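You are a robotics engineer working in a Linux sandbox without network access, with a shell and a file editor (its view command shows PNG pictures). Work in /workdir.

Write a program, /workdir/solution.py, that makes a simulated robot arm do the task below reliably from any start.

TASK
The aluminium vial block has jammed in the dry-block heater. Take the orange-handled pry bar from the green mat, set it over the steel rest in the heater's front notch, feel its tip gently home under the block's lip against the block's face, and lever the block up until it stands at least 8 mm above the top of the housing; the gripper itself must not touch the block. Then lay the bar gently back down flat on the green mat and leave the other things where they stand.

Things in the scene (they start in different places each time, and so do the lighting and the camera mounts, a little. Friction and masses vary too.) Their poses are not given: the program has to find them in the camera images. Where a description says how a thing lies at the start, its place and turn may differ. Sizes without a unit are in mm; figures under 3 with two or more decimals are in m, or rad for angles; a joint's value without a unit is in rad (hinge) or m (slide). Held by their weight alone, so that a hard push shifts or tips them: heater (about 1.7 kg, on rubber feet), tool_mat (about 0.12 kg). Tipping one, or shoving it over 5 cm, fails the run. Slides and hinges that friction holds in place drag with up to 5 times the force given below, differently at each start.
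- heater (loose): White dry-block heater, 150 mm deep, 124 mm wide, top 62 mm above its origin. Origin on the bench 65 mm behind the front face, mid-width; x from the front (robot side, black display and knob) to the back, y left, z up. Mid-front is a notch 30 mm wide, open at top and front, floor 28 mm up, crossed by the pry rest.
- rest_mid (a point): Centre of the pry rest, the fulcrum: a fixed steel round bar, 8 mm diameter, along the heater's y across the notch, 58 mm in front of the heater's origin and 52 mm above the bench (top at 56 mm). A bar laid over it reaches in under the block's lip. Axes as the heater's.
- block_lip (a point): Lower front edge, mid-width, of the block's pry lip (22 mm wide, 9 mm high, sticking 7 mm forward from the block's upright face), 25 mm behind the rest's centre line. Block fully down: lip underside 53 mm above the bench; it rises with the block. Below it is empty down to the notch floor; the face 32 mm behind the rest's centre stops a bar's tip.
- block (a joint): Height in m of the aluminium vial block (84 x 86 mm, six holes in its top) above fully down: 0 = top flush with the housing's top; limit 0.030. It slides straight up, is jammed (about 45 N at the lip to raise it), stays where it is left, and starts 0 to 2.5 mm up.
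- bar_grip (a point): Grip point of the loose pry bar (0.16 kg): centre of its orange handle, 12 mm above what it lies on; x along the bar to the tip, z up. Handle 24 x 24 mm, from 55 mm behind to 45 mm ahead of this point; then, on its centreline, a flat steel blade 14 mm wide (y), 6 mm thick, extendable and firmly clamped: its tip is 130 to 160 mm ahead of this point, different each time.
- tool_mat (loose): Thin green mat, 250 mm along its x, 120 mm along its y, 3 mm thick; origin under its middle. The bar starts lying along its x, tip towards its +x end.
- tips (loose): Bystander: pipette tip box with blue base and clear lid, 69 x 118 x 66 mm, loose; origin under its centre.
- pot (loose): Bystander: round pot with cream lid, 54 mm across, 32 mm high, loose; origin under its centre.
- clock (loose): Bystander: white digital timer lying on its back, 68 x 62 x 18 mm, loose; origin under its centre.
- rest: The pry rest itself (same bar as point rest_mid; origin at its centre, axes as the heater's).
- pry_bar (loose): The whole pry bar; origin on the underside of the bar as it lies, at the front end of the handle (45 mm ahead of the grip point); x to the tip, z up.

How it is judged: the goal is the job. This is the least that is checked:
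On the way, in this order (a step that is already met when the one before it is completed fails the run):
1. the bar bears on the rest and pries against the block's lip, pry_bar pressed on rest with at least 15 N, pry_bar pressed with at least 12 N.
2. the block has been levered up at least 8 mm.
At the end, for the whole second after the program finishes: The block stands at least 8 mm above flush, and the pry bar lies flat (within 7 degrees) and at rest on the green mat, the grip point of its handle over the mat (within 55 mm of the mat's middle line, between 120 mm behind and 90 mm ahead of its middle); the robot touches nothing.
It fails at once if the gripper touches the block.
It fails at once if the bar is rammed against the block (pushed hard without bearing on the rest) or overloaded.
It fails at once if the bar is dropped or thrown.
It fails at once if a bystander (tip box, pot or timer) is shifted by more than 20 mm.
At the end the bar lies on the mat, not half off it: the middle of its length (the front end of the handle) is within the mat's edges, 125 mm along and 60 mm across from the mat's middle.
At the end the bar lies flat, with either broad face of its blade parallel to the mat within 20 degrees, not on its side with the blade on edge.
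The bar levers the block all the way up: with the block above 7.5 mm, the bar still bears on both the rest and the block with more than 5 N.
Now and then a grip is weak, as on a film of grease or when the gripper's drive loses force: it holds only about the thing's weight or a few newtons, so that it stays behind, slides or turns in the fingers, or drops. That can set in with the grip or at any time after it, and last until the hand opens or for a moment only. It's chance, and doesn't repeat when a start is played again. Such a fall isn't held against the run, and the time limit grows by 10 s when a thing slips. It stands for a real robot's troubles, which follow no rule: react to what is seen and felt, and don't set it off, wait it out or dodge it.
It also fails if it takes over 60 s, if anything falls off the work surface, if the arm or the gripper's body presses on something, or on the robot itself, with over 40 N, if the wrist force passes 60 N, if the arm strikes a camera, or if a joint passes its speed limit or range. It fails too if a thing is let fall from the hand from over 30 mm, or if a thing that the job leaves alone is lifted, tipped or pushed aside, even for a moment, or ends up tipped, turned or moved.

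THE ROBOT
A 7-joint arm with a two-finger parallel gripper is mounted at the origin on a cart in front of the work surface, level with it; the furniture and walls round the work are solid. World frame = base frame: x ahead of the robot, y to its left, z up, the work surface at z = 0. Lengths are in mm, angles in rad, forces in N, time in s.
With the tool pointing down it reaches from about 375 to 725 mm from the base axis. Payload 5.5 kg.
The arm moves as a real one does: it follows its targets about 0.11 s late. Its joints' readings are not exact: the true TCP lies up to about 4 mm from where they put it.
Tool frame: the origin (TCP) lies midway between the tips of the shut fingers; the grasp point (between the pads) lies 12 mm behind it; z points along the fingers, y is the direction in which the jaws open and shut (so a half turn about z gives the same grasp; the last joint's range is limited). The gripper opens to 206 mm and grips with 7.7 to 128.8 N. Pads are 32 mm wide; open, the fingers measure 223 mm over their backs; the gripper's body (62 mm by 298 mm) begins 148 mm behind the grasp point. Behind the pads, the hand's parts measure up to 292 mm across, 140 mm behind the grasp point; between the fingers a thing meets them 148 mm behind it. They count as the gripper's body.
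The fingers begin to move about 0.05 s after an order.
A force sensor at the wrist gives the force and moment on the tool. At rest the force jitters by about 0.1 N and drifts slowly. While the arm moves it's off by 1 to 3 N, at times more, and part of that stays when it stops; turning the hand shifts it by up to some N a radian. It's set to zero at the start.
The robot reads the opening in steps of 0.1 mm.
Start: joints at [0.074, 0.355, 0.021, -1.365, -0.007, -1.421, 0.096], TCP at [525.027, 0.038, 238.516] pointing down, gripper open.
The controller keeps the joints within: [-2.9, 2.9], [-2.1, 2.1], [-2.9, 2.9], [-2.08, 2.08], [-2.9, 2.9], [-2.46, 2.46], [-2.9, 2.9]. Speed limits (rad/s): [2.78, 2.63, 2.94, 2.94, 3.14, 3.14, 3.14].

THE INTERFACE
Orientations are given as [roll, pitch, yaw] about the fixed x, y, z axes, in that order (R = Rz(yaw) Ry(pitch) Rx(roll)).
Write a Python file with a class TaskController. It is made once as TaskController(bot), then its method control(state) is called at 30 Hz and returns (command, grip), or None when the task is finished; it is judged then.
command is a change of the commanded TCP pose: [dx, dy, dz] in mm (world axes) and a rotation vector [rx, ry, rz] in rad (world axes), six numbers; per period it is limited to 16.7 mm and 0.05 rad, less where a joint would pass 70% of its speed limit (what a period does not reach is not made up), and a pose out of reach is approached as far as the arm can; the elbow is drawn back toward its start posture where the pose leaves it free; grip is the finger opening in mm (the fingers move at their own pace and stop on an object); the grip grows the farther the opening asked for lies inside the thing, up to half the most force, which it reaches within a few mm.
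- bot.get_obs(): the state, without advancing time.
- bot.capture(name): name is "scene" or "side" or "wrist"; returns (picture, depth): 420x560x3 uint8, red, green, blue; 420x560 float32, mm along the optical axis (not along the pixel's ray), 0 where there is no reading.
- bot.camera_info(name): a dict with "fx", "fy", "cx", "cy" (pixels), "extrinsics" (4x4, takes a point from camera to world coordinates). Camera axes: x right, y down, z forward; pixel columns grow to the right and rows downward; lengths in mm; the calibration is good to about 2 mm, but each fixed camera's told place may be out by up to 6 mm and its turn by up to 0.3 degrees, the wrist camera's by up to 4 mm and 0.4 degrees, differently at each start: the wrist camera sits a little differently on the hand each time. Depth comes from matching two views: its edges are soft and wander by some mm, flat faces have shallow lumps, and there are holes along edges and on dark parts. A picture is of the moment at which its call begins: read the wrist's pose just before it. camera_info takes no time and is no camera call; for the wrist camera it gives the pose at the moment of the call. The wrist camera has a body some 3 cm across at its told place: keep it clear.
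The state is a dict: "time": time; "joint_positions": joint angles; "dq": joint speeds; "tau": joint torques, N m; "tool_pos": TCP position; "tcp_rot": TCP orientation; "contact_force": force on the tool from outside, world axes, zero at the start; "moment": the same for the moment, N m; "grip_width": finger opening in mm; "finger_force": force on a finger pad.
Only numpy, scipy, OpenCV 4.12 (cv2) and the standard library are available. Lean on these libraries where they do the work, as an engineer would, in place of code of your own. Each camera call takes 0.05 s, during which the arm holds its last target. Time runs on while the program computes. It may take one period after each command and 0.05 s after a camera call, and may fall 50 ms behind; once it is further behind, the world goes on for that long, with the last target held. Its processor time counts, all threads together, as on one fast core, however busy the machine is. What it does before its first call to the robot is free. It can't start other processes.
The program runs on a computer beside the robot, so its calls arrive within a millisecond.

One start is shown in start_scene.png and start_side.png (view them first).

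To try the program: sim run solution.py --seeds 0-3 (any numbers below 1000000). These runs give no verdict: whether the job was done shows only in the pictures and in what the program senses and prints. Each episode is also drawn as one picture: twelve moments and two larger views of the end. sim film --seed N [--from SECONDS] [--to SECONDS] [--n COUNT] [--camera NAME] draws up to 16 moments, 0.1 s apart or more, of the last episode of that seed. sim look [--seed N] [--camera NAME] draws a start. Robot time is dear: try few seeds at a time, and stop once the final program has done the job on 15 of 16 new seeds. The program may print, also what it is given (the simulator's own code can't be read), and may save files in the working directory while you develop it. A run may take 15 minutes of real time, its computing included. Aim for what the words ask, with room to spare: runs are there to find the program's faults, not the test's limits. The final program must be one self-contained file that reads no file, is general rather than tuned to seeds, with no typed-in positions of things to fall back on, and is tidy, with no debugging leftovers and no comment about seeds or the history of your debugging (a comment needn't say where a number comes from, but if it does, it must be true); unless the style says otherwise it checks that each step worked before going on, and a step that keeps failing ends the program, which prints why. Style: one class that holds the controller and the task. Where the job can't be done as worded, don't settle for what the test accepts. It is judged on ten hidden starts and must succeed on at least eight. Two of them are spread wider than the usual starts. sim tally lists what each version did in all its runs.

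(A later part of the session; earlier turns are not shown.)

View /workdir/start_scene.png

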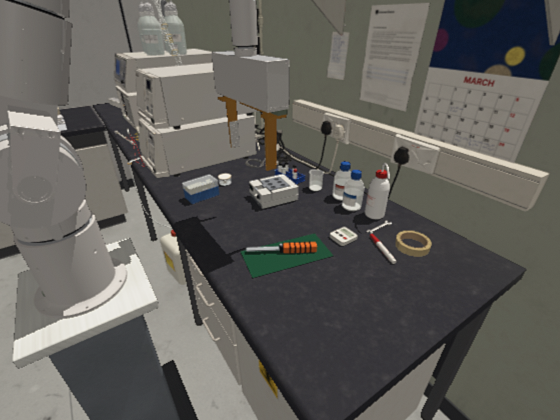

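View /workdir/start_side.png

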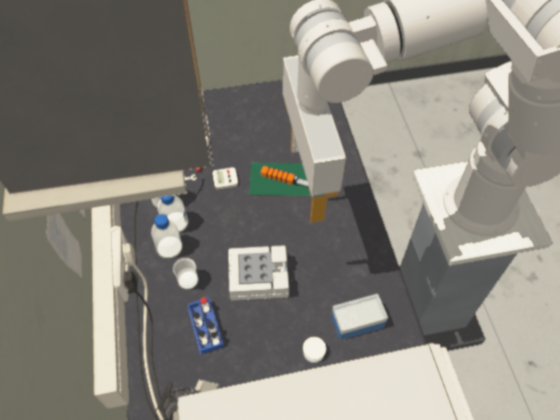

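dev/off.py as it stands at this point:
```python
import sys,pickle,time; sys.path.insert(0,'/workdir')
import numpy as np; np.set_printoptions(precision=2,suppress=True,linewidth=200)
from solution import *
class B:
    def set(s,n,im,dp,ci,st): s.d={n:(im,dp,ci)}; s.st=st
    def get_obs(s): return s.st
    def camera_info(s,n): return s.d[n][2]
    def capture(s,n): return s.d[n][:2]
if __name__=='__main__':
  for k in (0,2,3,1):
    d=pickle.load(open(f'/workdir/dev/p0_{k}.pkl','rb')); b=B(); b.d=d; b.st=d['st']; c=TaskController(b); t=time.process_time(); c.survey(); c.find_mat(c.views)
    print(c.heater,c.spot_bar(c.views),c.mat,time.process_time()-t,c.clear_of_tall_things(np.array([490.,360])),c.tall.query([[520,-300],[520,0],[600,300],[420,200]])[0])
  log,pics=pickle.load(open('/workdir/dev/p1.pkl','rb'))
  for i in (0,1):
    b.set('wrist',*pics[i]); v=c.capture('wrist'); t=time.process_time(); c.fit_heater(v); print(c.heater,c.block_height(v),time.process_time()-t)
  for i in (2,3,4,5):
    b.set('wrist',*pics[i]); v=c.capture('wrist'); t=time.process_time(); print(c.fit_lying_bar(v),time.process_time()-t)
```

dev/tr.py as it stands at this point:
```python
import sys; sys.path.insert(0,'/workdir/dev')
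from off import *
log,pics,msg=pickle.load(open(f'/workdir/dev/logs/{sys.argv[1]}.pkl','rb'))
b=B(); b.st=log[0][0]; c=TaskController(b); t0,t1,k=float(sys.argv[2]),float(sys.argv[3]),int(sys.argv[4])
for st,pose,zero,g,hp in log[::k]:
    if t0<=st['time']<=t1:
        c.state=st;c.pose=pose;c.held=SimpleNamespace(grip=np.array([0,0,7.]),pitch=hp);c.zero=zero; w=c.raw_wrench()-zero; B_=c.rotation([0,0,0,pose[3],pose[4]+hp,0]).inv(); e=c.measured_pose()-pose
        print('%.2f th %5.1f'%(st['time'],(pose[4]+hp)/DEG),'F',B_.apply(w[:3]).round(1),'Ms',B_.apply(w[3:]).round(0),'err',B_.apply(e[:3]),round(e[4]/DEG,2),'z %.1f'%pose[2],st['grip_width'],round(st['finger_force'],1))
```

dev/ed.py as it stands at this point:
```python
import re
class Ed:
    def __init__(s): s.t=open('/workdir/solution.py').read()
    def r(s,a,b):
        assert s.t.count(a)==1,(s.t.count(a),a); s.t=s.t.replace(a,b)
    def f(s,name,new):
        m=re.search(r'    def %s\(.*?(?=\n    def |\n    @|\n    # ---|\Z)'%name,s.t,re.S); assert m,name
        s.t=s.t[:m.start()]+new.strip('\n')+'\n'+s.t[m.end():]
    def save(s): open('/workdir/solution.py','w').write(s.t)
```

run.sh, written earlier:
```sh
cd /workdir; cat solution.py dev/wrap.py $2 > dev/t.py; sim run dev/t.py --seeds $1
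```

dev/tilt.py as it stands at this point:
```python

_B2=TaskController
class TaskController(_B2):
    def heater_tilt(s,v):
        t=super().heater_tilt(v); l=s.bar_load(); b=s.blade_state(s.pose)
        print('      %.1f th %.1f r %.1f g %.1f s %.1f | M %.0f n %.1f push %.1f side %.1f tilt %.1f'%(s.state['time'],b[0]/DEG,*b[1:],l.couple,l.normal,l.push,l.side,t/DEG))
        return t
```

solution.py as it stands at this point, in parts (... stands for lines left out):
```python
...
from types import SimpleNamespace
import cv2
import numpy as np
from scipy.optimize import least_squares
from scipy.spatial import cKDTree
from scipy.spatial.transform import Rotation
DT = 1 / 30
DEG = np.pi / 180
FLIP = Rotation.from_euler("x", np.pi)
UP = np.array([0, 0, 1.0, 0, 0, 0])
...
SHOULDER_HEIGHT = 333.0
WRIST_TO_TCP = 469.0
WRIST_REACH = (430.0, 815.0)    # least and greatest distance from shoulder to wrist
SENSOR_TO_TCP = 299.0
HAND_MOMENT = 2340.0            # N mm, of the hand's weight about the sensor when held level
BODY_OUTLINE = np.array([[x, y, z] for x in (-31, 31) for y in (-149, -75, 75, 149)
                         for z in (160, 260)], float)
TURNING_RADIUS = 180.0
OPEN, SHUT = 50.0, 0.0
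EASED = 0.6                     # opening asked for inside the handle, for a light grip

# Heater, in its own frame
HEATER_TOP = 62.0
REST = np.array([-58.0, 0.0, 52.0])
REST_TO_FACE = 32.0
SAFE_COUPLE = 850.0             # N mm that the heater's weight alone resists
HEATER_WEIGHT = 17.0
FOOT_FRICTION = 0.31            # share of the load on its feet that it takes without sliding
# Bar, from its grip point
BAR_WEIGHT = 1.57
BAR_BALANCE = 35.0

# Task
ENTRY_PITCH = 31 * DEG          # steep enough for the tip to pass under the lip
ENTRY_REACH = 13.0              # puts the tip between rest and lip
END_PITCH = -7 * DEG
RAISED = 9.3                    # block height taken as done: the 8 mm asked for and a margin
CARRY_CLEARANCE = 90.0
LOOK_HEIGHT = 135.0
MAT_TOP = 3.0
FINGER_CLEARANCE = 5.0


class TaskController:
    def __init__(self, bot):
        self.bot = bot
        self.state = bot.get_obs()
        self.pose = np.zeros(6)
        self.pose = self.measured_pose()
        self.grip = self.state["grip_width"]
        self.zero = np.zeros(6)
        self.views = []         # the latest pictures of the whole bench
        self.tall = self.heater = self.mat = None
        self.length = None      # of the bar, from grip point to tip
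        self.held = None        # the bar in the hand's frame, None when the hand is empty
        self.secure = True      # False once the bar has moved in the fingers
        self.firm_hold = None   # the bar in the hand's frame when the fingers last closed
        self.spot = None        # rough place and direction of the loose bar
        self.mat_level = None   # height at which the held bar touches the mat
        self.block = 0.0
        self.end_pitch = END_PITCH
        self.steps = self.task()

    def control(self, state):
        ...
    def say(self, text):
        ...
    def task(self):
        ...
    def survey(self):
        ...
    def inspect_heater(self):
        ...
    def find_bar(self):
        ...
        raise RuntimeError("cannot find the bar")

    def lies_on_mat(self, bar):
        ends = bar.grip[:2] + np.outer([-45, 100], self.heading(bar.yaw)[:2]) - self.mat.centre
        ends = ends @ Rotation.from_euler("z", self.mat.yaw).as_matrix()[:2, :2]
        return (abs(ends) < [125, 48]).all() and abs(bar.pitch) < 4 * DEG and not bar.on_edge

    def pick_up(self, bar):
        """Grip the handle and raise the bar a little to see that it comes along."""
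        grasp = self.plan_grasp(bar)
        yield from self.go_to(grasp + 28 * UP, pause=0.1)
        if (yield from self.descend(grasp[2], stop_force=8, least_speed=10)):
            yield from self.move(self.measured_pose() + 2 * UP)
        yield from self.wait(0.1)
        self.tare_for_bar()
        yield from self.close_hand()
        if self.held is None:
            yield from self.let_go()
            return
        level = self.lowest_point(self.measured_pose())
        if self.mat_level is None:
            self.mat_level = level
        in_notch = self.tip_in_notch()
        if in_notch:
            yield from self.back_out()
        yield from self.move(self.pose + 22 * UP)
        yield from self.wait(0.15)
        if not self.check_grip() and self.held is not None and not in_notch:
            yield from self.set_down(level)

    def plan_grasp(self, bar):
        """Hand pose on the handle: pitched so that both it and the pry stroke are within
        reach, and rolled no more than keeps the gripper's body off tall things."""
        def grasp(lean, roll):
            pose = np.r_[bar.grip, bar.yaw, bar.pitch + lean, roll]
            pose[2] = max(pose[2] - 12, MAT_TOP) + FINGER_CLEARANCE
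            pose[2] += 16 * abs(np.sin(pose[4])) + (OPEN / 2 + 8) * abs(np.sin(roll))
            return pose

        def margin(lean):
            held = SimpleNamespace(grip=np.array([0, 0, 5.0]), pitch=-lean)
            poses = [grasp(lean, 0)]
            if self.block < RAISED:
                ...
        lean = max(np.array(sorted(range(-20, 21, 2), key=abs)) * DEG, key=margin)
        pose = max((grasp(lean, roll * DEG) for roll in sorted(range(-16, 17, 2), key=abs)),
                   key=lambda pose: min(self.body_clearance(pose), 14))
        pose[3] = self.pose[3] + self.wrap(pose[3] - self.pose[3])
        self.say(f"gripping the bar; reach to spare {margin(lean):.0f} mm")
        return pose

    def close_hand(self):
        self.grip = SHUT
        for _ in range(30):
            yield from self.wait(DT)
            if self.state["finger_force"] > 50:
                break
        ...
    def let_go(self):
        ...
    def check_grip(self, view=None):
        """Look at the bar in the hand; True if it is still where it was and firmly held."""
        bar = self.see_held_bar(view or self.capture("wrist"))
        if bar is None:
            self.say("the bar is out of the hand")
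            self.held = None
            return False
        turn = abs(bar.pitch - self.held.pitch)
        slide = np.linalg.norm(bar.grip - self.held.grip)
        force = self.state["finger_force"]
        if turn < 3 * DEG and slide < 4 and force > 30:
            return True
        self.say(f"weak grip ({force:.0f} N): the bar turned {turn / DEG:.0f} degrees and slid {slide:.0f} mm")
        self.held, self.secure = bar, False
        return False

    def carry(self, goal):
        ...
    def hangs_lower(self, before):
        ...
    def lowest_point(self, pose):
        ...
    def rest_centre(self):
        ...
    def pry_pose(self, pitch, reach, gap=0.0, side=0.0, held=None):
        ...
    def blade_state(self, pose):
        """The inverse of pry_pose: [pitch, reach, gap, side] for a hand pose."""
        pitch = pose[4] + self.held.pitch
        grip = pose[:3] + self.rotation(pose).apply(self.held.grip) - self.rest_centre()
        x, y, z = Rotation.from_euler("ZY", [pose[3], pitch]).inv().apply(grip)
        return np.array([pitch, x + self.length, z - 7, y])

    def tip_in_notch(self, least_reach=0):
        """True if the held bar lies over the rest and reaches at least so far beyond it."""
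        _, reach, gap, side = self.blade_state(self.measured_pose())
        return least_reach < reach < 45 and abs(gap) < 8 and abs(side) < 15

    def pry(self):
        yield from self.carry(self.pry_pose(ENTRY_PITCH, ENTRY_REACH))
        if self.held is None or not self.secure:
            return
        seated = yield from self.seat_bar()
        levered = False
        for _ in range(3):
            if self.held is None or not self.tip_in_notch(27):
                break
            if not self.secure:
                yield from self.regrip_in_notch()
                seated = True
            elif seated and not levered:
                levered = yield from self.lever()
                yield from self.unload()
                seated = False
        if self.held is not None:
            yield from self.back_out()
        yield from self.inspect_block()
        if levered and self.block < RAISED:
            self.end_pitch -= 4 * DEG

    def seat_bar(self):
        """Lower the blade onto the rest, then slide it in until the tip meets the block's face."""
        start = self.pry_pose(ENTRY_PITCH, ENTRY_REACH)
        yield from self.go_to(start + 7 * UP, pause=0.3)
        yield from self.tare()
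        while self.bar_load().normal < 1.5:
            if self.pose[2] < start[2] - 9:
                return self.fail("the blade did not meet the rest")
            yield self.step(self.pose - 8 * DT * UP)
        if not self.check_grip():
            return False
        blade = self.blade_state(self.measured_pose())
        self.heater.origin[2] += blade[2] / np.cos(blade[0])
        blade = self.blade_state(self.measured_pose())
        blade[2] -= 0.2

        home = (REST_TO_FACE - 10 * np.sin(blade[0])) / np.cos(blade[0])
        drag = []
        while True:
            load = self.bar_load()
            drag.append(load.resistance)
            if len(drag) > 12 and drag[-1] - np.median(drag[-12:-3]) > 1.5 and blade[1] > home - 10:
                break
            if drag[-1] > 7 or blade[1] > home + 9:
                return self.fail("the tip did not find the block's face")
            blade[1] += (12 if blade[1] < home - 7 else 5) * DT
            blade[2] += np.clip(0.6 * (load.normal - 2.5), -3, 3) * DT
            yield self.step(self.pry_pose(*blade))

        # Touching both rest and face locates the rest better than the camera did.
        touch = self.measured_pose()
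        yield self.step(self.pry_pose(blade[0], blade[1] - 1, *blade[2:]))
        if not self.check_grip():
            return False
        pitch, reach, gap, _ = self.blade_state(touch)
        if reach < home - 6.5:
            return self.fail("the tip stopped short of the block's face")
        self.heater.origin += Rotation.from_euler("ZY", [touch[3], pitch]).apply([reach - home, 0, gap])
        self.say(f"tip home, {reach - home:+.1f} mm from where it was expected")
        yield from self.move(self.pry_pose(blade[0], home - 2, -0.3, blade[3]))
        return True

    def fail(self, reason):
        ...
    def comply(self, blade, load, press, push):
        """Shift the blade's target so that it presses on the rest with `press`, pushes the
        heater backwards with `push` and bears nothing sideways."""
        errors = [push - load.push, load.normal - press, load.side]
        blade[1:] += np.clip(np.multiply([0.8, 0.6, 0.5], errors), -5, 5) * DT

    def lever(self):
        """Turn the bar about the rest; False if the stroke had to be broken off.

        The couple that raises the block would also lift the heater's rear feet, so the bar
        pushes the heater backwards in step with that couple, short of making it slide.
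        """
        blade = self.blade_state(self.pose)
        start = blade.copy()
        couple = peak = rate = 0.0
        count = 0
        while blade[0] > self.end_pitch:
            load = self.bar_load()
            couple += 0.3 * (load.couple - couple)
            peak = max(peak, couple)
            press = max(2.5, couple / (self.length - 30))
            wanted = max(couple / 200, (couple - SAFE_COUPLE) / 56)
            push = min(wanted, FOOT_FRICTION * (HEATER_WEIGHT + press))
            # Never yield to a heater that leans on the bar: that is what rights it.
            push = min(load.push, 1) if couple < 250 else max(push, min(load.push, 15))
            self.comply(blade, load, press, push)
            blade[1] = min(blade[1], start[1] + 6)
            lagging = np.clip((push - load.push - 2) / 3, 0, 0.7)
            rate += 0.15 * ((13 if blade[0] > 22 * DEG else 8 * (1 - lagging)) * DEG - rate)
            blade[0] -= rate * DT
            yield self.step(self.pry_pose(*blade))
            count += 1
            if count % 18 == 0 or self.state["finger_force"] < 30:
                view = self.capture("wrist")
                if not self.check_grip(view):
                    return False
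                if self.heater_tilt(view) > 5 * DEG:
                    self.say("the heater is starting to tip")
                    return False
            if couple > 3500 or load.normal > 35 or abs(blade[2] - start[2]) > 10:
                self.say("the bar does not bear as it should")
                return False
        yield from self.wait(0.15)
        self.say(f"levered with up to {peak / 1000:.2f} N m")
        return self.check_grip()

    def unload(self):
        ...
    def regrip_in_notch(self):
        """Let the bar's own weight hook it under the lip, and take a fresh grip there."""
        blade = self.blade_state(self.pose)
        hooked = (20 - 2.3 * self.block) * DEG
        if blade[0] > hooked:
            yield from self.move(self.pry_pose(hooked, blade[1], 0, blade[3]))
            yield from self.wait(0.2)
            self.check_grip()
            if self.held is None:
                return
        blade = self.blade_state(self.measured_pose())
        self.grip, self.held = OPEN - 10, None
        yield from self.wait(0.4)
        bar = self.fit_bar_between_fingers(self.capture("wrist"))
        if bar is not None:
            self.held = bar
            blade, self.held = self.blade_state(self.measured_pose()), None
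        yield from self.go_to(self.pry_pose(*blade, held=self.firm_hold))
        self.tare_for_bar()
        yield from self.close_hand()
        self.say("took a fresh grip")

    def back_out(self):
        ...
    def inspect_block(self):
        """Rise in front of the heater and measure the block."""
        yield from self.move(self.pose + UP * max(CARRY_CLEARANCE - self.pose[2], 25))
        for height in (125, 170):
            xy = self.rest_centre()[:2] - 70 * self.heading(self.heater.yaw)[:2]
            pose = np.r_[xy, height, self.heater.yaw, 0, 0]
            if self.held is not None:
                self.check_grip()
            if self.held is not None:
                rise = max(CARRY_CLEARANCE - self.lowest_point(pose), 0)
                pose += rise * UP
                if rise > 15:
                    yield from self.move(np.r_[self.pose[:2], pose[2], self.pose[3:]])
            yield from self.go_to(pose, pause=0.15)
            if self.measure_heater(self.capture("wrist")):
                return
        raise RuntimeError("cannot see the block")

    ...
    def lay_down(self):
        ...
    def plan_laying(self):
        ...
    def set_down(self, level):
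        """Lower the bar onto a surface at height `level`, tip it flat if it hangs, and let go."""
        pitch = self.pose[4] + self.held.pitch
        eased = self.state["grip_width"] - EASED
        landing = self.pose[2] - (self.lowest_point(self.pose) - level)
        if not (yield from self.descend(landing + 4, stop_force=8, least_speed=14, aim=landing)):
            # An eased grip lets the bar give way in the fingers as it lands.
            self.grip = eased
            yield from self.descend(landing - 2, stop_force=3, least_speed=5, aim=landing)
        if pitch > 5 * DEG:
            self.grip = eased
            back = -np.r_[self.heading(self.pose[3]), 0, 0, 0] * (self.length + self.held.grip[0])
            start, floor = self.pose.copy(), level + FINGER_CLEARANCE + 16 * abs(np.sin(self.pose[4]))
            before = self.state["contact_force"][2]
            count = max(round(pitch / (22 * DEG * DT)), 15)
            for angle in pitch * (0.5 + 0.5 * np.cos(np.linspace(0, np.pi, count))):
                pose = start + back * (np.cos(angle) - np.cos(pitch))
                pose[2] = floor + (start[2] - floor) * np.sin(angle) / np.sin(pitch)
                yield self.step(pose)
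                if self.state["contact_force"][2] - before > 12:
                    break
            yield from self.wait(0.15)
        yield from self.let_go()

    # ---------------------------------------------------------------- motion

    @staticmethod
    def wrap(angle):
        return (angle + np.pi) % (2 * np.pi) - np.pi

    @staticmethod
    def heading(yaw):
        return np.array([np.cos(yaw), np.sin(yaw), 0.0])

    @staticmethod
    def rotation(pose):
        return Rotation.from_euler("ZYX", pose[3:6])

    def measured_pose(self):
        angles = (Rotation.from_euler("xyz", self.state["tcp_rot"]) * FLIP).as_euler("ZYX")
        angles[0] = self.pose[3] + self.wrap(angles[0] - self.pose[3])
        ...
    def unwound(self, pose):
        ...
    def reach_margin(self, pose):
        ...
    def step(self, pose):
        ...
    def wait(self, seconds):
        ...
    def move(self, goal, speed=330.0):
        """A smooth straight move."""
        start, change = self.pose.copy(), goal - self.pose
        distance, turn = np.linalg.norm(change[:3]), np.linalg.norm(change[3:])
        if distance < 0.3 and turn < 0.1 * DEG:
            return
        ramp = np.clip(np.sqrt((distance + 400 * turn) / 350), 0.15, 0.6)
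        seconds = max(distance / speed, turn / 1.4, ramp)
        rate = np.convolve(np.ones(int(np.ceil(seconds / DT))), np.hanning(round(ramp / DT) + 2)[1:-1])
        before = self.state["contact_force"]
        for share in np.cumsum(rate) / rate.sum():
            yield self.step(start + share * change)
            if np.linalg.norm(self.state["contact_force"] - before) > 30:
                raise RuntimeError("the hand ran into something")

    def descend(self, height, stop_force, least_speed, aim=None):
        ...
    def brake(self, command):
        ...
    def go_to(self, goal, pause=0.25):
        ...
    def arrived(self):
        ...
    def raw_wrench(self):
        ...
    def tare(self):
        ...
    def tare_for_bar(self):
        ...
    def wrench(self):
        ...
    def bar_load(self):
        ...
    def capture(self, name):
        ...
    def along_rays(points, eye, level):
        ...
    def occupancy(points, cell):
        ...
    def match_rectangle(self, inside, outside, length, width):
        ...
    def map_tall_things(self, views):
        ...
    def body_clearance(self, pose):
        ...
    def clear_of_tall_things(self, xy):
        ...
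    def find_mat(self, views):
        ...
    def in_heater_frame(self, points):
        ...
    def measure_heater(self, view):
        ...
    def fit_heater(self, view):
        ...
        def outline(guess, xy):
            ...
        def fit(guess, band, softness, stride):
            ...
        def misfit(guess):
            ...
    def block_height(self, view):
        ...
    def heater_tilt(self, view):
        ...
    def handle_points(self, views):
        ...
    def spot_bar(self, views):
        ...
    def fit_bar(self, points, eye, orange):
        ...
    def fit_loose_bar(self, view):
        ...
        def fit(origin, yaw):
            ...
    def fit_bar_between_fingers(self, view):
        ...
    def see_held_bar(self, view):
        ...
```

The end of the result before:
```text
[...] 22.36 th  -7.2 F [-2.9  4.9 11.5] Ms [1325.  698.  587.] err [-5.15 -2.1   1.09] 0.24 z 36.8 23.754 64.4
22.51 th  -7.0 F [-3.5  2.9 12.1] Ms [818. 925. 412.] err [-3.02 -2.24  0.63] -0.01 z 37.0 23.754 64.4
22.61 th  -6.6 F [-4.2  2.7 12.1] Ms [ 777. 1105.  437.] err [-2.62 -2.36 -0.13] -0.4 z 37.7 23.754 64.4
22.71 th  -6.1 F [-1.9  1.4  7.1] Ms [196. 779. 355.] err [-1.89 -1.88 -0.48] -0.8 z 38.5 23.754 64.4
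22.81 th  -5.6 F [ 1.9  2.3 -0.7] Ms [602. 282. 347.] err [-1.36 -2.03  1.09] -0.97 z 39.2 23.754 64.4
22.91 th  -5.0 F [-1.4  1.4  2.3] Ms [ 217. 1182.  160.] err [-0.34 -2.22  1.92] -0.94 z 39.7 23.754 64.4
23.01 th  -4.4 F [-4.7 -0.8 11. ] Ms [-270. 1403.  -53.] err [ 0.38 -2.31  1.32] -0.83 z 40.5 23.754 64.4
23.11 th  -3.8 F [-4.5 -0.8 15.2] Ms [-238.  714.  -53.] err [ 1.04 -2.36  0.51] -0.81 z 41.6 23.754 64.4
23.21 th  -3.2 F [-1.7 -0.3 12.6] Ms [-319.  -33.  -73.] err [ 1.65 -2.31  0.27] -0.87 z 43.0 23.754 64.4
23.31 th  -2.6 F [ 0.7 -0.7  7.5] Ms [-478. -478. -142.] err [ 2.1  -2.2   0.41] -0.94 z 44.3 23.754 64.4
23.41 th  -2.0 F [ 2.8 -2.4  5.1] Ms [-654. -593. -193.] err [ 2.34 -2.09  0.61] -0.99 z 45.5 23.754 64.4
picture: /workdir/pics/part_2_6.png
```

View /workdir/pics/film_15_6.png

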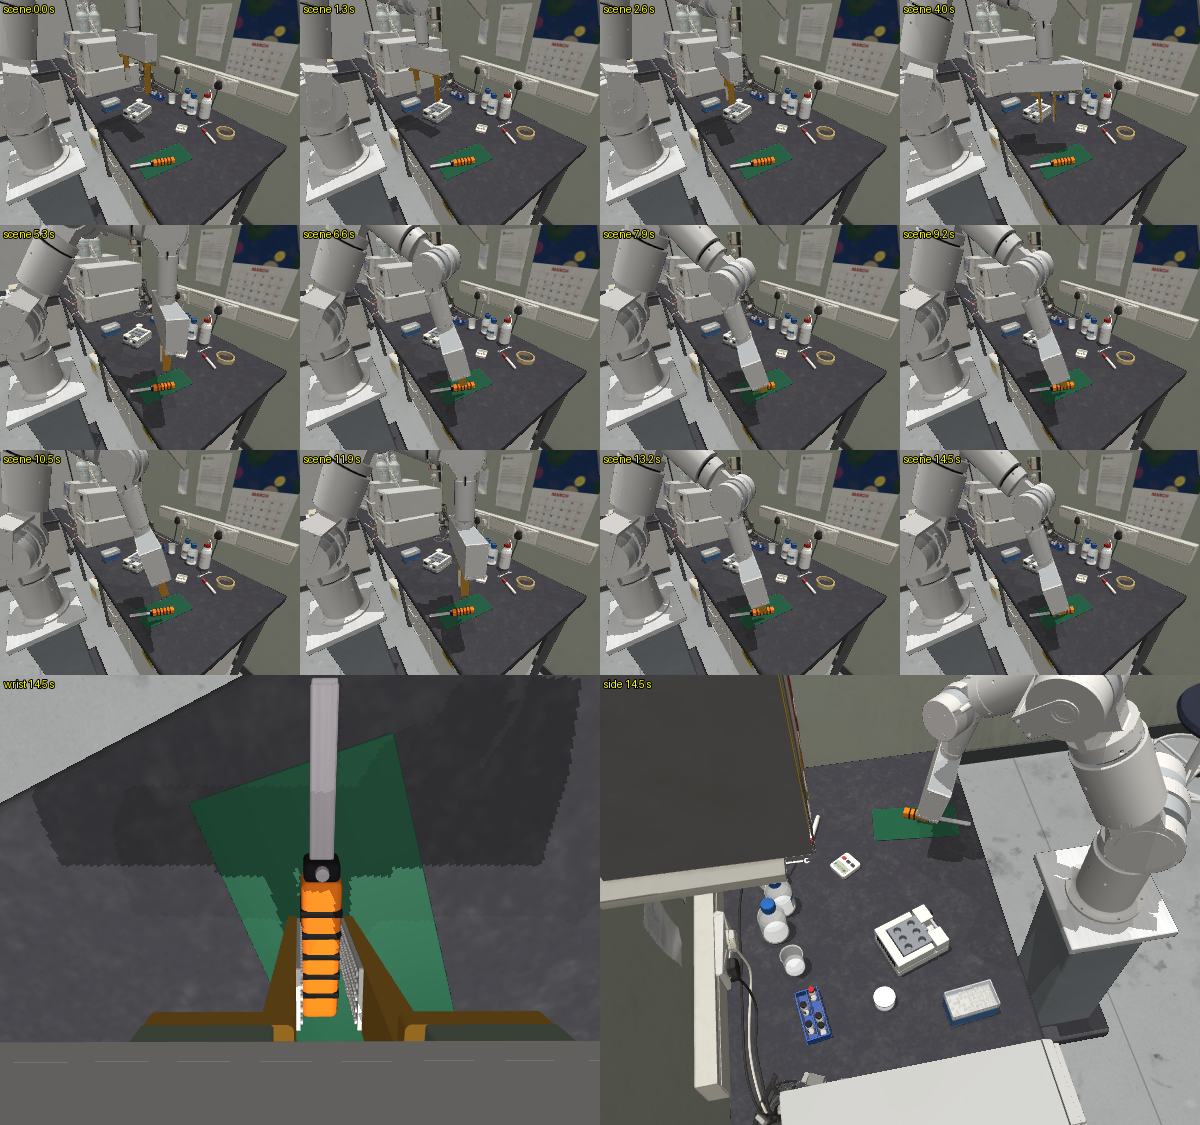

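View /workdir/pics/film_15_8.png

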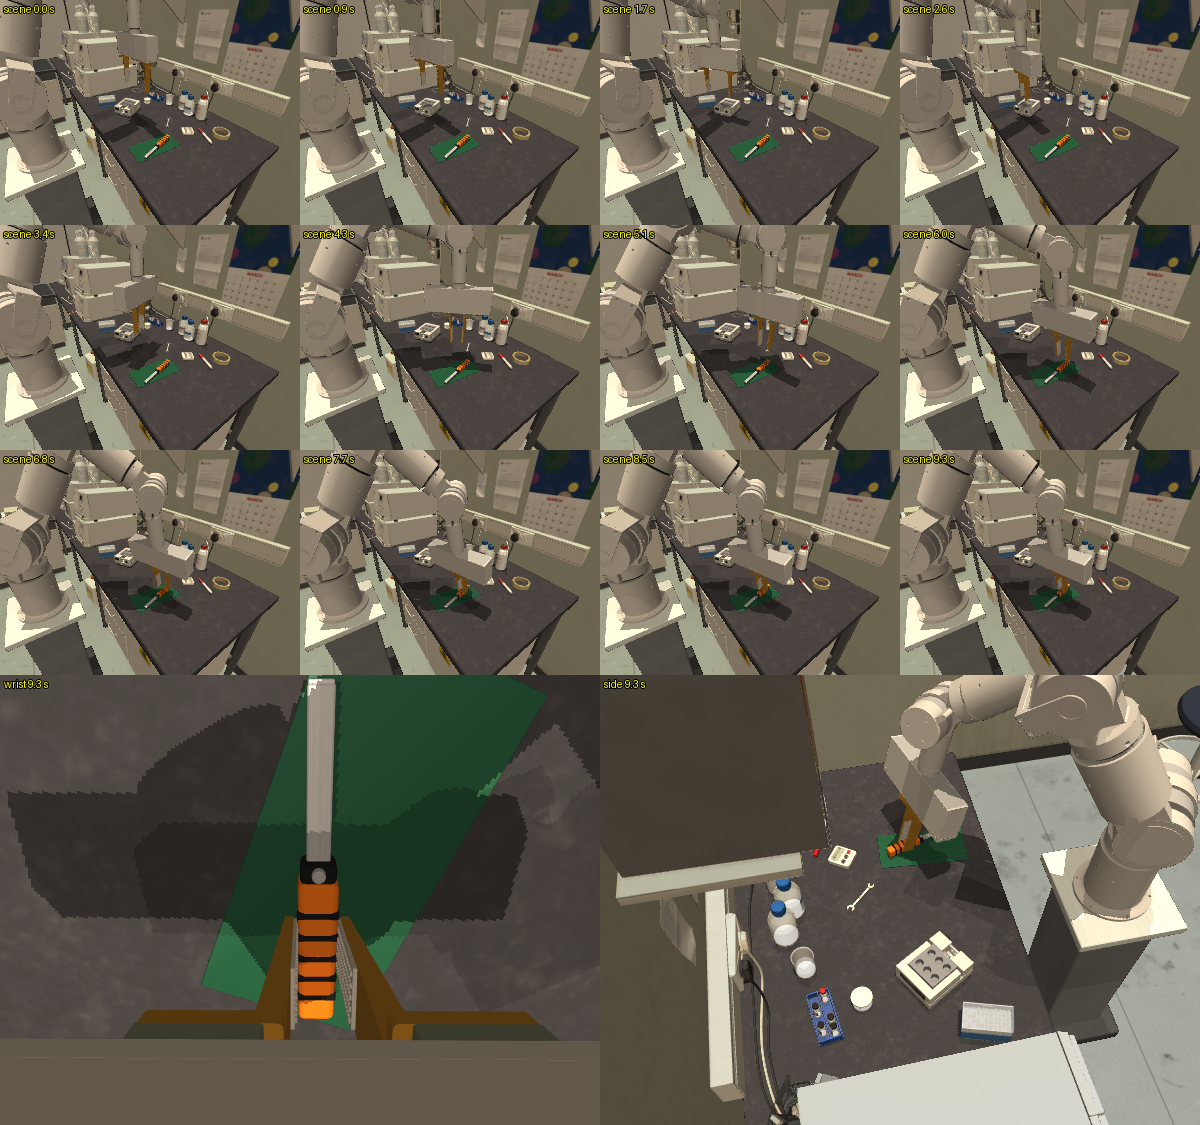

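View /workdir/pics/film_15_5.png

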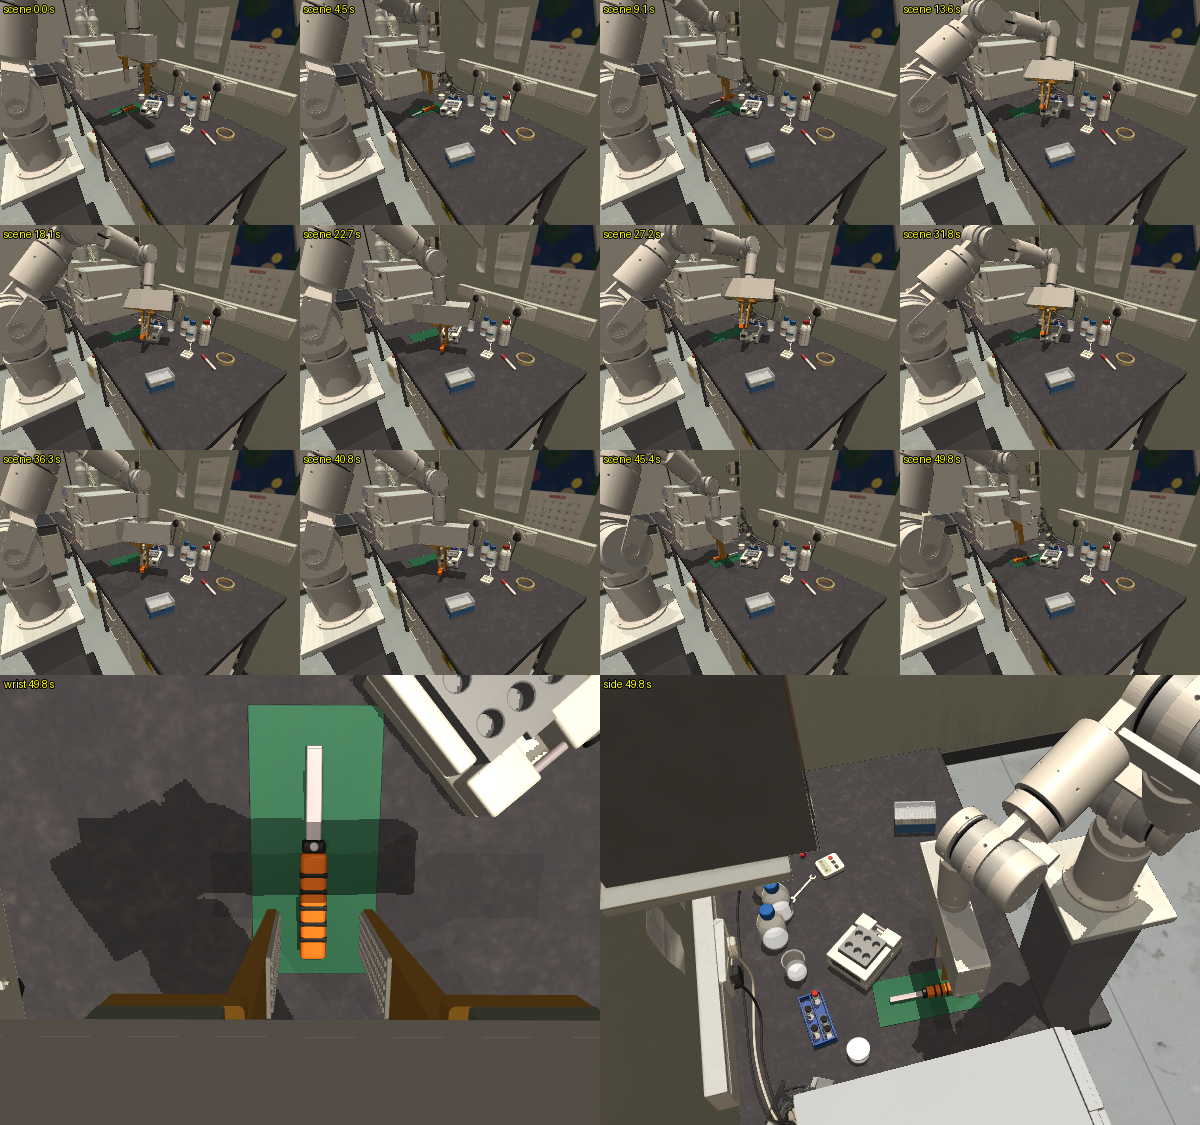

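```bash
cd /workdir; python3 - <<'E'
import sys; sys.path.insert(0,'/workdir/dev')
from off import *
np.set_printoptions(precision=3)
log,pics,msg=pickle.load(open(f'/workdir/dev/logs/22039_583.pkl','rb'))
b=B(); b.st=log[0][0]; c=TaskController(b)
for st,pose,z,g,hp in log[::6]:
    if 19<st['time']<23.5 or 36.5<st['time']<39: print(round(st['time'],2),pose[:3].round(1),(pose[3:]/DEG).round(1),round(c.reach_margin(pose)),st['joint_positions'],st['tau'].round(1))
E
python3 dev/tr.py 22039_583 36.8 39 3; python3 dev/tr.py 22041_586 12 14.6 4
```

```text
19.01 [554.  -28.2  73.3] [39.6 13.4  0. ] 146 [ 0.122  0.716  0.029 -1.288 -0.145 -1.344 -0.499] [ -16.  -110.1  -21.1   22.3    1.3    2.5   -0.4]
19.21 [554.1 -27.9  71.7] [39.6 12.7  0. ] 151 [ 0.119  0.711  0.027 -1.3   -0.141 -1.33  -0.504] [ -19.5 -128.4  -19.8   11.7    3.2    7.    -0.2]
19.41 [553.7 -27.8  69.7] [39.6 11.4  0. ] 159 [ 0.114  0.698  0.024 -1.324 -0.132 -1.303 -0.511] [ -19.2 -124.   -19.1   12.2    3.8    7.4   -0.3]
19.66 [553.4 -27.9  67.1] [39.6 10.   0. ] 168 [ 0.104  0.676  0.019 -1.365 -0.117 -1.258 -0.526] [-12.8 -99.1 -16.8  25.3   3.    5.   -0.3]
19.86 [553.2 -27.9  64.5] [39.6  8.6  0. ] 177 [ 0.098  0.662  0.016 -1.389 -0.106 -1.229 -0.537] [ -18.4 -121.9  -17.7   11.7    4.5    8.    -0.4]
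20.06 [553.  -27.9  62.1] [39.6  7.1  0. ] 187 [ 0.089  0.645  0.013 -1.423 -0.092 -1.19  -0.553] [ -17.7 -115.3  -17.1   14.     4.6    7.6   -0.4]
20.31 [552.7 -28.1  59.6] [39.6  5.5  0. ] 188 [ 0.077  0.623  0.009 -1.464 -0.072 -1.142 -0.574] [-10.8 -95.3 -15.8  25.1   3.5   5.1  -0.4]
20.51 [552.5 -28.1  56.8] [39.6  3.9  0. ] 178 [ 0.068  0.611  0.006 -1.489 -0.059 -1.11  -0.59 ] [ -18.7 -118.2  -16.6   11.2    5.1    8.2   -0.4]
20.71 [552.5 -28.1  54.1] [39.6  2.3  0. ] 168 [ 0.057  0.594  0.004 -1.523 -0.041 -1.07  -0.611] [ -16.8 -108.5  -15.8   15.     5.1    7.6   -0.4]
20.96 [552.4 -28.2  51.5] [39.6  0.8  0. ] 158 [ 0.041  0.576  0.001 -1.562 -0.018 -1.023 -0.638] [ -9.  -93.4 -15.1  24.1   3.9   5.7  -0.4]
21.16 [552.5 -28.1  48.7] [39.6 -0.8  0. ] 148 [ 0.031  0.565  0.001 -1.585 -0.001 -0.992 -0.659] [ -19.4 -112.5  -16.2   10.8    5.1    7.7   -0.5]
21.36 [552.8 -27.9  46. ] [39.6 -2.4  0. ] 139 [ 0.016  0.551  0.    -1.616  0.02  -0.953 -0.686] [ -15.7 -103.5  -14.3   15.8    5.6    7.8   -0.5]
21.61 [553.1 -27.6  43.7] [39.6 -3.7  0. ] 131 [ 0.001  0.538  0.    -1.646  0.044 -0.914 -0.715] [-10.2 -95.5 -12.1  20.7   3.7   6.5  -0.3]
21.81 [553.1 -27.4  41.4] [39.6 -5.2  0. ] 122 [-0.01   0.53   0.    -1.665  0.062 -0.888 -0.739] [ -21.2 -108.3   -7.1   11.     5.     8.3   -0.3]
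22.01 [553.4 -26.8  38.9] [39.6 -6.6  0. ] 114 [-0.026  0.52   0.    -1.693  0.086 -0.855 -0.769] [ -19.  -102.     2.    15.6    4.4    8.3   -0.1]
22.26 [553.4 -26.2  36.8] [39.6 -7.8  0. ] 106 [-0.046  0.508  0.001 -1.724  0.117 -0.816 -0.808] [ -6.4 -90.4   8.3  25.5   2.5   7.1   0.2]
22.51 [551.8 -27.3  37. ] [39.6 -7.6  0. ] 106 [-0.049  0.506  0.002 -1.728  0.121 -0.811 -0.814] [ -4.8 -99.1  -4.7  18.4   4.1   7.1  -0.1]
22.71 [550.9 -27.8  38.5] [39.6 -6.7  0. ] 110 [-0.046  0.506  0.001 -1.726  0.12  -0.815 -0.806] [ 27.2 -54.6 -19.5  41.4  -6.6  -4.    0.9]
22.91 [550.7 -27.7  39.7] [39.6 -5.6  0. ] 117 [-0.029  0.511 -0.005 -1.706  0.102 -0.84  -0.783] [ 19.4 -29.3 -19.4  35.5  -6.   -3.4   0.7]
23.11 [550.1 -28.3  41.6] [39.6 -4.4  0. ] 124 [-0.009  0.525 -0.012 -1.681  0.083 -0.866 -0.759] [ 18.4 -42.5 -14.5  31.1  -5.   -4.    0.5]
23.31 [549.6 -28.8  44.3] [39.6 -3.2  0. ] 131 [ 0.005  0.532 -0.016 -1.66   0.067 -0.893 -0.738] [ 18.9 -35.5 -18.4  31.6  -6.4  -5.9   0.4]
36.66 [550.4 -31.8  48.4] [39.6 -1.4  0. ] 143 [ 0.016  0.553  0.006 -1.606  0.006 -0.973 -0.673] [ -19.5 -109.7  -19.3   13.2    3.3    5.2   -0.5]
36.91 [550.3 -31.9  45.6] [39.6 -3.   0. ] 133 [ 0.001  0.541  0.006 -1.634  0.028 -0.936 -0.702] [ -22.5 -116.2  -17.9    8.6    4.7    7.1   -0.5]
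37.11 [550.5 -31.6  43.1] [39.6 -4.6  0. ] 124 [-0.015  0.528  0.006 -1.665  0.053 -0.896 -0.733] [ -20.2 -102.   -13.9   14.     2.3    4.2   -0.3]
37.31 [551.2 -30.7  41.2] [39.6 -5.5  0. ] 118 [-0.028  0.519  0.006 -1.687  0.074 -0.869 -0.758] [ -18.3 -101.3  -10.3   15.3    2.4    5.2   -0.2]
37.56 [551.6 -30.   39.9] [39.6 -6.3  0. ] 114 [-0.034  0.515  0.006 -1.698  0.086 -0.852 -0.774] [ -22.1 -108.4   -5.6   10.3    4.8    7.9   -0.3]
37.76 [551.6 -29.7  37.8] [39.6 -7.6  0. ] 106 [-0.045  0.509  0.006 -1.715  0.104 -0.83  -0.797] [ -21.7 -104.8    1.1   12.5    4.9    8.1   -0.3]
37.96 [551.9 -29.   35.2] [39.6 -9.   0. ] 98 [-0.061  0.501  0.006 -1.739  0.129 -0.801 -0.83 ] [ -21.1 -102.3   10.1   14.8    4.1    8.6   -0.1]
38.21 [552.  -28.4  32.6] [ 39.6 -10.5   0. ] 89 [-0.08   0.493  0.011 -1.762  0.157 -0.77  -0.866] [ -25.4 -105.4   10.8    9.7    5.1    8.6   -0.1]
38.41 [552.2 -27.9  30.3] [ 39.6 -11.7   0. ] 81 [-0.102  0.485  0.017 -1.788  0.188 -0.738 -0.906] [-15.6 -96.8  11.2  15.8   5.2   7.6  -0.2]
38.66 [550.8 -29.   30.4] [ 39.6 -11.5   0. ] 81 [-0.11   0.482  0.019 -1.797  0.201 -0.727 -0.921] [ -1.3 -95.1  -5.4  17.6   4.8   6.1  -0.3]
38.86 [549.9 -29.7  32. ] [ 39.6 -10.6   0. ] 86 [-0.106  0.482  0.016 -1.795  0.199 -0.73  -0.913] [ 27.5 -55.7 -19.7  39.9  -6.8  -4.1   0.8]
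36.81 th  -1.7 F [-0.7 -0.1  3.3] Ms [  77. -178.   37.] err [ 0.01 -0.18  1.61] 0.6 z 47.0 23.754 64.4
36.91 th  -2.5 F [-3.2  0.3  4.3] Ms [140. 709.  67.] err [ 0.48 -0.44  1.85] 0.75 z 45.6 23.754 64.4
37.01 th  -3.3 F [1.2 0.5 5.7] Ms [ 194. -536.   93.] err [ 0.57 -0.4   1.53] 0.71 z 44.3 23.754 64.4
37.11 th  -4.0 F [5.1 1.5 3.3] Ms [  547. -1451.   219.] err [ 0.28 -0.51  1.58] 0.59 z 43.1 23.754 64.4
37.21 th  -4.5 F [5.5 2.8 2.4] Ms [  832. -1316.   331.] err [-0.32 -0.67  1.69] 0.43 z 42.1 23.754 64.4
37.31 th  -5.0 F [3.3 2.9 4.5] Ms [ 829. -792.  331.] err [-1.04 -0.76  1.55] 0.36 z 41.2 23.754 64.4
37.46 th  -5.3 F [0.2 2.8 7.6] Ms [850. -86. 328.] err [-1.53 -0.87  1.19] 0.3 z 40.6 23.754 64.4
37.56 th  -5.7 F [-3.6  1.7 10. ] Ms [ 646. 1163.  264.] err [-1.14 -1.07  1.37] 0.44 z 39.9 23.754 64.4
37.66 th  -6.3 F [-3.8  1.8 10.5] Ms [ 516. 1296.  198.] err [-1.11 -1.15  1.58] 0.6 z 38.9 23.754 64.4
37.76 th  -7.0 F [-3.4  2.8 10.3] Ms [ 767. 1096.  283.] err [-1.57 -1.26  1.82] 0.72 z 37.8 23.754 64.4
37.86 th  -7.7 F [-1.7  4.4  8.8] Ms [1341.  680.  465.] err [-2.37 -1.51  2.06] 0.8 z 36.5 23.754 64.4
37.96 th  -8.4 F [-2.   4.9 10.2] Ms [1468.  791.  533.] err [-3.23 -1.73  2.19] 0.84 z 35.2 23.754 64.4
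38.11 th  -9.1 F [-4.   4.1 11.4] Ms [1194. 1143.  442.] err [-4.   -1.74  2.03] 0.79 z 33.9 23.754 64.4
38.21 th  -9.9 F [-3.2  3.3 10. ] Ms [1080. 1091.  493.] err [-2.94 -2.23  2.37] 0.87 z 32.6 23.754 64.4
38.31 th -10.6 F [-3.6  1.6 10.4] Ms [ 662. 1159.  376.] err [-2.89 -2.24  2.42] 0.89 z 31.3 23.754 64.4
38.41 th -11.2 F [-3.4  1.3 10.9] Ms [ 555. 1123.  353.] err [-3.35 -2.23  2.05] 0.65 z 30.3 23.754 64.4
38.51 th -11.2 F [-1.2  1.7 10. ] Ms [534.  72. 406.] err [-4.2  -1.97  1.15] 0.2 z 30.3 23.754 64.4
38.66 th -11.0 F [-2.6 -0.  11.5] Ms [-22. 671. 195.] err [-2.13 -1.98  0.6 ] -0.09 z 30.4 23.754 64.4
38.76 th -10.6 F [-3.2  0.7 11.3] Ms [217. 719. 217.] err [-1.72 -1.93 -0.18] -0.49 z 31.1 23.754 64.4
38.86 th -10.1 F [-1.3  1.1  6. ] Ms [246. 343. 307.] err [-1.18 -1.5  -0.52] -0.85 z 32.0 23.754 64.4
38.96 th  -9.5 F [ 2.2  1.1 -1.8] Ms [303. 181. 256.] err [-0.87 -1.69  0.88] -0.96 z 32.7 23.754 64.4
12.03 th  31.0 F [ 0.8  0.9 -1.6] Ms [-10. -32.   6.] err [-1.67 -0.05 -1.27] 0.26 z 126.0 23.754 52.4
12.16 th  31.0 F [ 0.5  1.2 -0.2] Ms [16.  6. 14.] err [-0.05 -0.87 -0.86] 0.11 z 126.0 23.754 52.4
12.29 th  31.0 F [ 0.8  0.8 -0.4] Ms [-13.   1.   9.] err [ 1.03 -1.95 -0.5 ] 0.02 z 126.0 23.754 52.4
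12.43 th  31.0 F [ 0.6  0.6 -0.5] Ms [-3.  2.  9.] err [ 1.36 -1.54 -0.45] 0.0 z 126.0 23.754 52.4
12.56 th  31.0 F [-0.1  0.3 -0.1] Ms [61. 10.  6.] err [ 0.81 -0.1   0.24] 0.0 z 124.9 23.754 52.4
12.69 th  31.0 F [-0.5  0.4 -0.1] Ms [44. 24.  2.] err [0.23 0.01 0.68] -0.02 z 123.8 23.754 52.4
12.82 th  31.0 F [-0.4  0.4  0.1] Ms [34. 22. -2.] err [-0.15 -0.07  0.99] -0.04 z 122.8 23.754 52.4
12.96 th  31.0 F [-0.5  0.4  0.2] Ms [37. 22.  1.] err [-0.19  0.07  1.21] -0.06 z 121.7 23.754 52.4
13.09 th  31.0 F [-0.5  0.2  0.2] Ms [43. 22. -0.] err [-0.24  0.12  1.35] -0.07 z 120.6 23.754 52.4
13.22 th  31.0 F [-0.3  0.2 -0.1] Ms [39. 20.  0.] err [-0.3   0.14  1.48] -0.09 z 119.6 23.754 52.4
13.36 th  31.0 F [-0.2  0.1  0.5] Ms [ 40. -21.   1.] err [-0.34  0.17  1.65] -0.1 z 118.5 23.754 52.4
13.49 th  31.0 F [-0.2  0.1  0.7] Ms [ 37. -34.  -1.] err [-0.34  0.21  1.89] -0.13 z 117.4 23.754 52.4
13.62 th  31.0 F [-0.2  0.3  0.6] Ms [ 36. -33.   1.] err [-0.39  0.24  2.08] -0.14 z 116.4 23.754 52.4
13.76 th  31.0 F [-0.  -0.1  0.6] Ms [ 35. -30.  -6.] err [-0.46  0.27  2.3 ] -0.16 z 115.3 23.754 52.4
13.89 th  31.0 F [-0.2  0.1  0.3] Ms [ 31. -32.   2.] err [-0.5   0.31  2.53] -0.18 z 114.2 23.754 52.4
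14.03 th  31.0 F [-0.4  0.3  0.4] Ms [ 29. -25.   2.] err [-0.55  0.36  2.79] -0.21 z 113.2 23.754 52.4
14.16 th  31.0 F [-0.6  0.1  0.6] Ms [ 37. -28.  -1.] err [-0.46  0.31  2.4 ] -0.17 z 112.1 23.754 52.4
14.29 th  31.0 F [-0.5  0.   0.6] Ms [ 31. -31.   1.] err [-0.34  0.17  1.59] -0.09 z 111.0 23.754 52.4
14.43 th  31.0 F [-0.2  0.2  0.4] Ms [ 32. -20.   0.] err [-0.3   0.12  1.27] -0.06 z 110.0 23.754 52.4
```

```bash
cd /workdir; python3 - <<'E'
import sys; sys.path.insert(0,'/workdir/dev')
from ed import Ed
e=Ed()
e.r("OPEN, SHUT = 50.0, 0.0\nEASED = 0.6                     # opening asked for inside the handle, for a light grip\n","OPEN, LIGHT, FIRM = 50.0, 23.7, 0.0     # openings asked for; LIGHT is just inside the handle\n")
e.r("END_PITCH = -7 * DEG","END_PITCH = -9 * DEG")
e.r("RAISED = 9.3 ","RAISED = 8.8 ")
e.r("END_PITCH = -9","TIP_PLAY = 1.7                  # left between tip and face while levering\nEND_PITCH = -9")
e.f('pick_up','''
    def pick_up(self, bar):
        """Grip the handle and raise the bar a little to see that it comes along."""
        grasp = self.plan_grasp(bar)
        yield from self.go_to(grasp + 28 * UP, pause=0.1)
        if (yield from self.descend(grasp[2] - 0.5, stop_force=8, least_speed=10)):
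            yield from self.move(self.measured_pose() + 2 * UP)
        yield self.step(self.pose + UP)
        # While the bar lies on something hard, a light grip keeps the wrist force low.
        yield from self.close_hand(LIGHT)
        if self.held is None:
            yield from self.let_go()
            return
        level = self.lowest_point(self.measured_pose())
        if self.mat_level is None:
            self.mat_level = level
        in_notch = self.tip_in_notch()
        if in_notch:
            self.grip = FIRM
            yield from self.back_out()
        for command in self.move(self.pose + 22 * UP):
            if self.lowest_point(self.measured_pose()) > level + 1:
                self.grip = FIRM
            yield command
        self.grip = FIRM
        yield from self.wait(0.15)
        if self.check_grip():
            self.held = self.firm_hold = self.last_seen
        elif self.held is not None and not in_notch:
            yield from self.set_down(level)
''')
e.f('close_hand','''
    def close_hand(self, opening):
        """Close on the handle and see how the bar sits in the fingers."""
        self.tare_for_bar()
        self.grip = opening
        for _ in range(25):
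            yield from self.wait(DT)
            if self.state["finger_force"] > 6:
                break
        yield from self.wait(0.1)
        self.held = self.see_held_bar(self.capture("wrist"))
        self.secure = True
''')
e.r("""        self.tare_for_bar()
        yield from self.close_hand()
        self.say""","""        yield from self.close_hand(FIRM)
        self.say""")
e.r("        bar = self.see_held_bar(view or self.capture(\"wrist\"))","        bar = self.last_seen = self.see_held_bar(view or self.capture(\"wrist\"))")
e.r("        self.firm_hold = None   # the bar in the hand's frame when the fingers last closed\n","        self.last_seen = None   # the same as of the latest picture\n        self.firm_hold = None   # the same as picked up\n")
e.r("""        self.secure = True      # False once the bar has moved in the fingers
""","")
e.r("        self.spot = None  ","        self.secure = True      # False once the bar has moved in the fingers\n        self.spot = None  ")
e.r("self.held = self.firm_hold = self.last_seen","self.held = self.firm_hold = self.last_seen")
e.r("        level = self.lowest_point(self.measured_pose())\n","        self.firm_hold = self.held\n        level = self.lowest_point(self.measured_pose())\n")
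e.r("        eased = self.state[\"grip_width\"] - EASED\n","")
e.r("""            # An eased grip lets the bar give way in the fingers as it lands.
            self.grip = eased""","""            # A light grip lets the bar give way in the fingers as it lands.
            self.grip = LIGHT""")
e.r("self.grip = eased","self.grip = LIGHT")
e.r("""        before = self.state["contact_force"]
        for share""","""        limit = max(30, np.linalg.norm(self.state["contact_force"]) + 10)
        for share""")
e.r("""np.linalg.norm(self.state["contact_force"] - before) > 30""","""np.linalg.norm(self.state["contact_force"]) > limit""")
e.r("""            push = min(load.push, 1) if couple < 250 else max(push, min(load.push, 15))
            self.comply(blade, load, press, push)
            blade[1] = min(blade[1], start[1] + 6)
""","""            push = max(push, min(load.push, 15))
            actual = self.blade_state(self.measured_pose())
            short = self.reach_at_face(actual[0]) - TIP_PLAY - actual[1]
            if couple < 250:
                push = min(load.push + np.clip(2 * short, -1, 2), 2)
            elif short < -4:
                push = min(push, load.push)     # the heater is giving way
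            self.comply(blade, load, press, push)
""")
e.r("[0.8, 0.6, 0.5]","[1.1, 0.6, 0.5]")
e.r("        home = (REST_TO_FACE - 10 * np.sin(blade[0])) / np.cos(blade[0])\n","        home = self.reach_at_face(blade[0])\n")
e.r("home - 2, -0.3","home - TIP_PLAY, -0.3")
e.r("    def tip_in_notch(",'''    @staticmethod
    def reach_at_face(pitch):
        """The reach at which the tip's upper edge, 10 mm off the rest's centre, meets the face."""
        return (REST_TO_FACE - 10 * np.sin(pitch)) / np.cos(pitch)

    def tip_in_notch(''')
e.f('pry','''
    def pry(self):
        """Set the bar in the notch, lever, withdraw it and look at the result."""
        yield from self.carry(self.pry_pose(ENTRY_PITCH, ENTRY_REACH))
        if self.held is None or not self.secure:
            return
        ready = yield from self.seat_bar()
        tried = finished = False
        for _ in range(5):
            if self.held is None or not self.tip_in_notch(27):
                break
            if not self.secure:
                yield from self.regrip_in_notch()
                ready = not finished
            elif ready:
                tried, ready = True, False
                finished = yield from self.lever()
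                yield from self.unload()
        if self.held is not None:
            yield from self.back_out()
        yield from self.move(self.pose + UP * max(CARRY_CLEARANCE - self.pose[2], 25))
        if tried:
            yield from self.inspect_block()
        if finished and self.block < RAISED:
            self.end_pitch -= 3 * DEG
''')
e.r('''        """Rise in front of the heater and measure the block."""
        yield from self.move(self.pose + UP * max(CARRY_CLEARANCE - self.pose[2], 25))
''','''        """Measure the block from above the front of the heater."""
''')
e.r("""        while self.bar_load().normal < 1.5:
            if self.pose[2] < start[2] - 9:
                return self.fail("the blade did not meet the rest")
""","""        while self.bar_load().normal < 1.5:
            if self.measured_pose()[2] < start[2] - 7 or self.pose[2] < start[2] - 12:
                return self.fail("the blade did not meet the rest")
""")
e.r("self.held = self.firm_hold = self.last_seen","self.held = self.last_seen")
e.r("        self.firm_hold = None   # the same as picked up","        self.firm_hold = None   # the same as it was picked up")
e.save()
E
sed -i "s/print('      %.1f th/VERB and print('      %.1f th/; s/        return t$/        s._T=getattr(s,'_T',[])+[t\/DEG]; return t/" dev/tilt.py; cat >> dev/tilt.py <<'E'
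    def unload(s):
        print('      tilts',np.round(getattr(s,'_T',[]),1)); s._T=[]; return super().unload()
VERB=False
E
bash dev/run.sh 5-8 dev/tilt.py
```

```text
seed 5: ran (33.61 s, 0.34 s of it while the program computed)
  peaks (forces smoothed over 0.04 s; joint_speed as a share of its limit): {'wrist_N': 14.65, 'joint_speed': 0.48}
  printed:
      1.8 s  heater at (675.8, 72.2), turned 39.8 degrees; block 1.3 mm up
      4.5 s  gripping the bar; reach to spare 25 mm
     16.7 s  tip home, -1.6 mm from where it was expected
     22.7 s  levered with up to 1.51 N m
          tilts [-0.2 -0.3 -0.3 -0.5 -0.5 -0.3 -0.2  0.3]
     26.1 s  heater at (675.8, 71.5), turned 39.5 degrees; block 10.7 mm up
          release ff 10.9 fz [-1.27 -1.57 -1.43 -1.57  1.66] v 5.9 h 0.3
     32.3 s  done: block 10.7 mm up, bar flat on the mat
    log 22158_767
seed 6: ran (37.41 s, 0.34 s of it while the program computed)
  peaks (forces smoothed over 0.04 s; joint_speed as a share of its limit): {'wrist_N': 16.16, 'joint_speed': 0.58}
  printed:
      1.8 s  heater at (544.3, 67.4), turned 19.9 degrees; block 1.2 mm up
      5.5 s  gripping the bar; reach to spare 21 mm
     20.0 s  tip home, +5.4 mm from where it was expected
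     25.8 s  levered with up to 1.52 N m
          tilts [-2.5 -3.3 -2.8 -1.9 -1.4 -1.5 -2.1 -3.1]
     29.3 s  heater at (544.9, 67.7), turned 20.0 degrees; block 11.8 mm up
          release ff 10.5 fz [-1.27 -0.8   1.45  1.49  7.78] v 4.9 h -0.3
     36.1 s  done: block 11.8 mm up, bar flat on the mat
    log 22161_769
seed 7: ran (32.67 s, 0.33 s of it while the program computed)
  peaks (forces smoothed over 0.04 s; joint_speed as a share of its limit): {'wrist_N': 14.11, 'joint_speed': 0.55}
  printed:
      1.8 s  heater at (686.0, 85.0), turned -20.5 degrees; block 1.2 mm up
      4.2 s  gripping the bar; reach to spare 25 mm
     16.1 s  tip home, +0.6 mm from where it was expected
     21.8 s  levered with up to 1.42 N m
          tilts [-0.8 -0.5 -1.8 -1.6 -1.8 -1.5 -1.4 -1.1]
     25.3 s  heater at (685.8, 85.6), turned -20.8 degrees; block 11.6 mm up
          release ff 10.9 fz [-1.24  1.34  1.33  1.34  1.63] v 5.4 h 0.4
     31.3 s  done: block 11.6 mm up, bar flat on the mat
    log 22160_772
seed 8: ran (35.76 s, 0.34 s of it while the program computed)
  peaks (forces smoothed over 0.04 s; joint_speed as a share of its limit): {'wrist_N': 19.9, 'joint_speed': 0.44}
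  printed:
      1.8 s  heater at (530.2, 153.8), turned 29.9 degrees; block 1.1 mm up
      5.1 s  gripping the bar; reach to spare 25 mm
     18.4 s  tip home, +2.3 mm from where it was expected
     24.1 s  levered with up to 1.23 N m
          tilts [-0.7 -0.8 -1.3 -0.6  0.7  1.5 -0.6 -0.2]
     27.9 s  heater at (530.1, 153.2), turned 29.7 degrees; block 10.4 mm up
          release ff 10.7 fz [-1.35 -1.42 -1.5  -0.16  3.92] v 6.2 h 0.2
     34.4 s  done: block 10.4 mm up, bar flat on the mat
    log 22173_771
seed 5 drawn, picture: /workdir/pics/film_19_5.png
seed 6 drawn, picture: /workdir/pics/film_19_6.png
seed 7 drawn, picture: /workdir/pics/film_19_7.png
seed 8 drawn, picture: /workdir/pics/film_19_8.png
4 run
```

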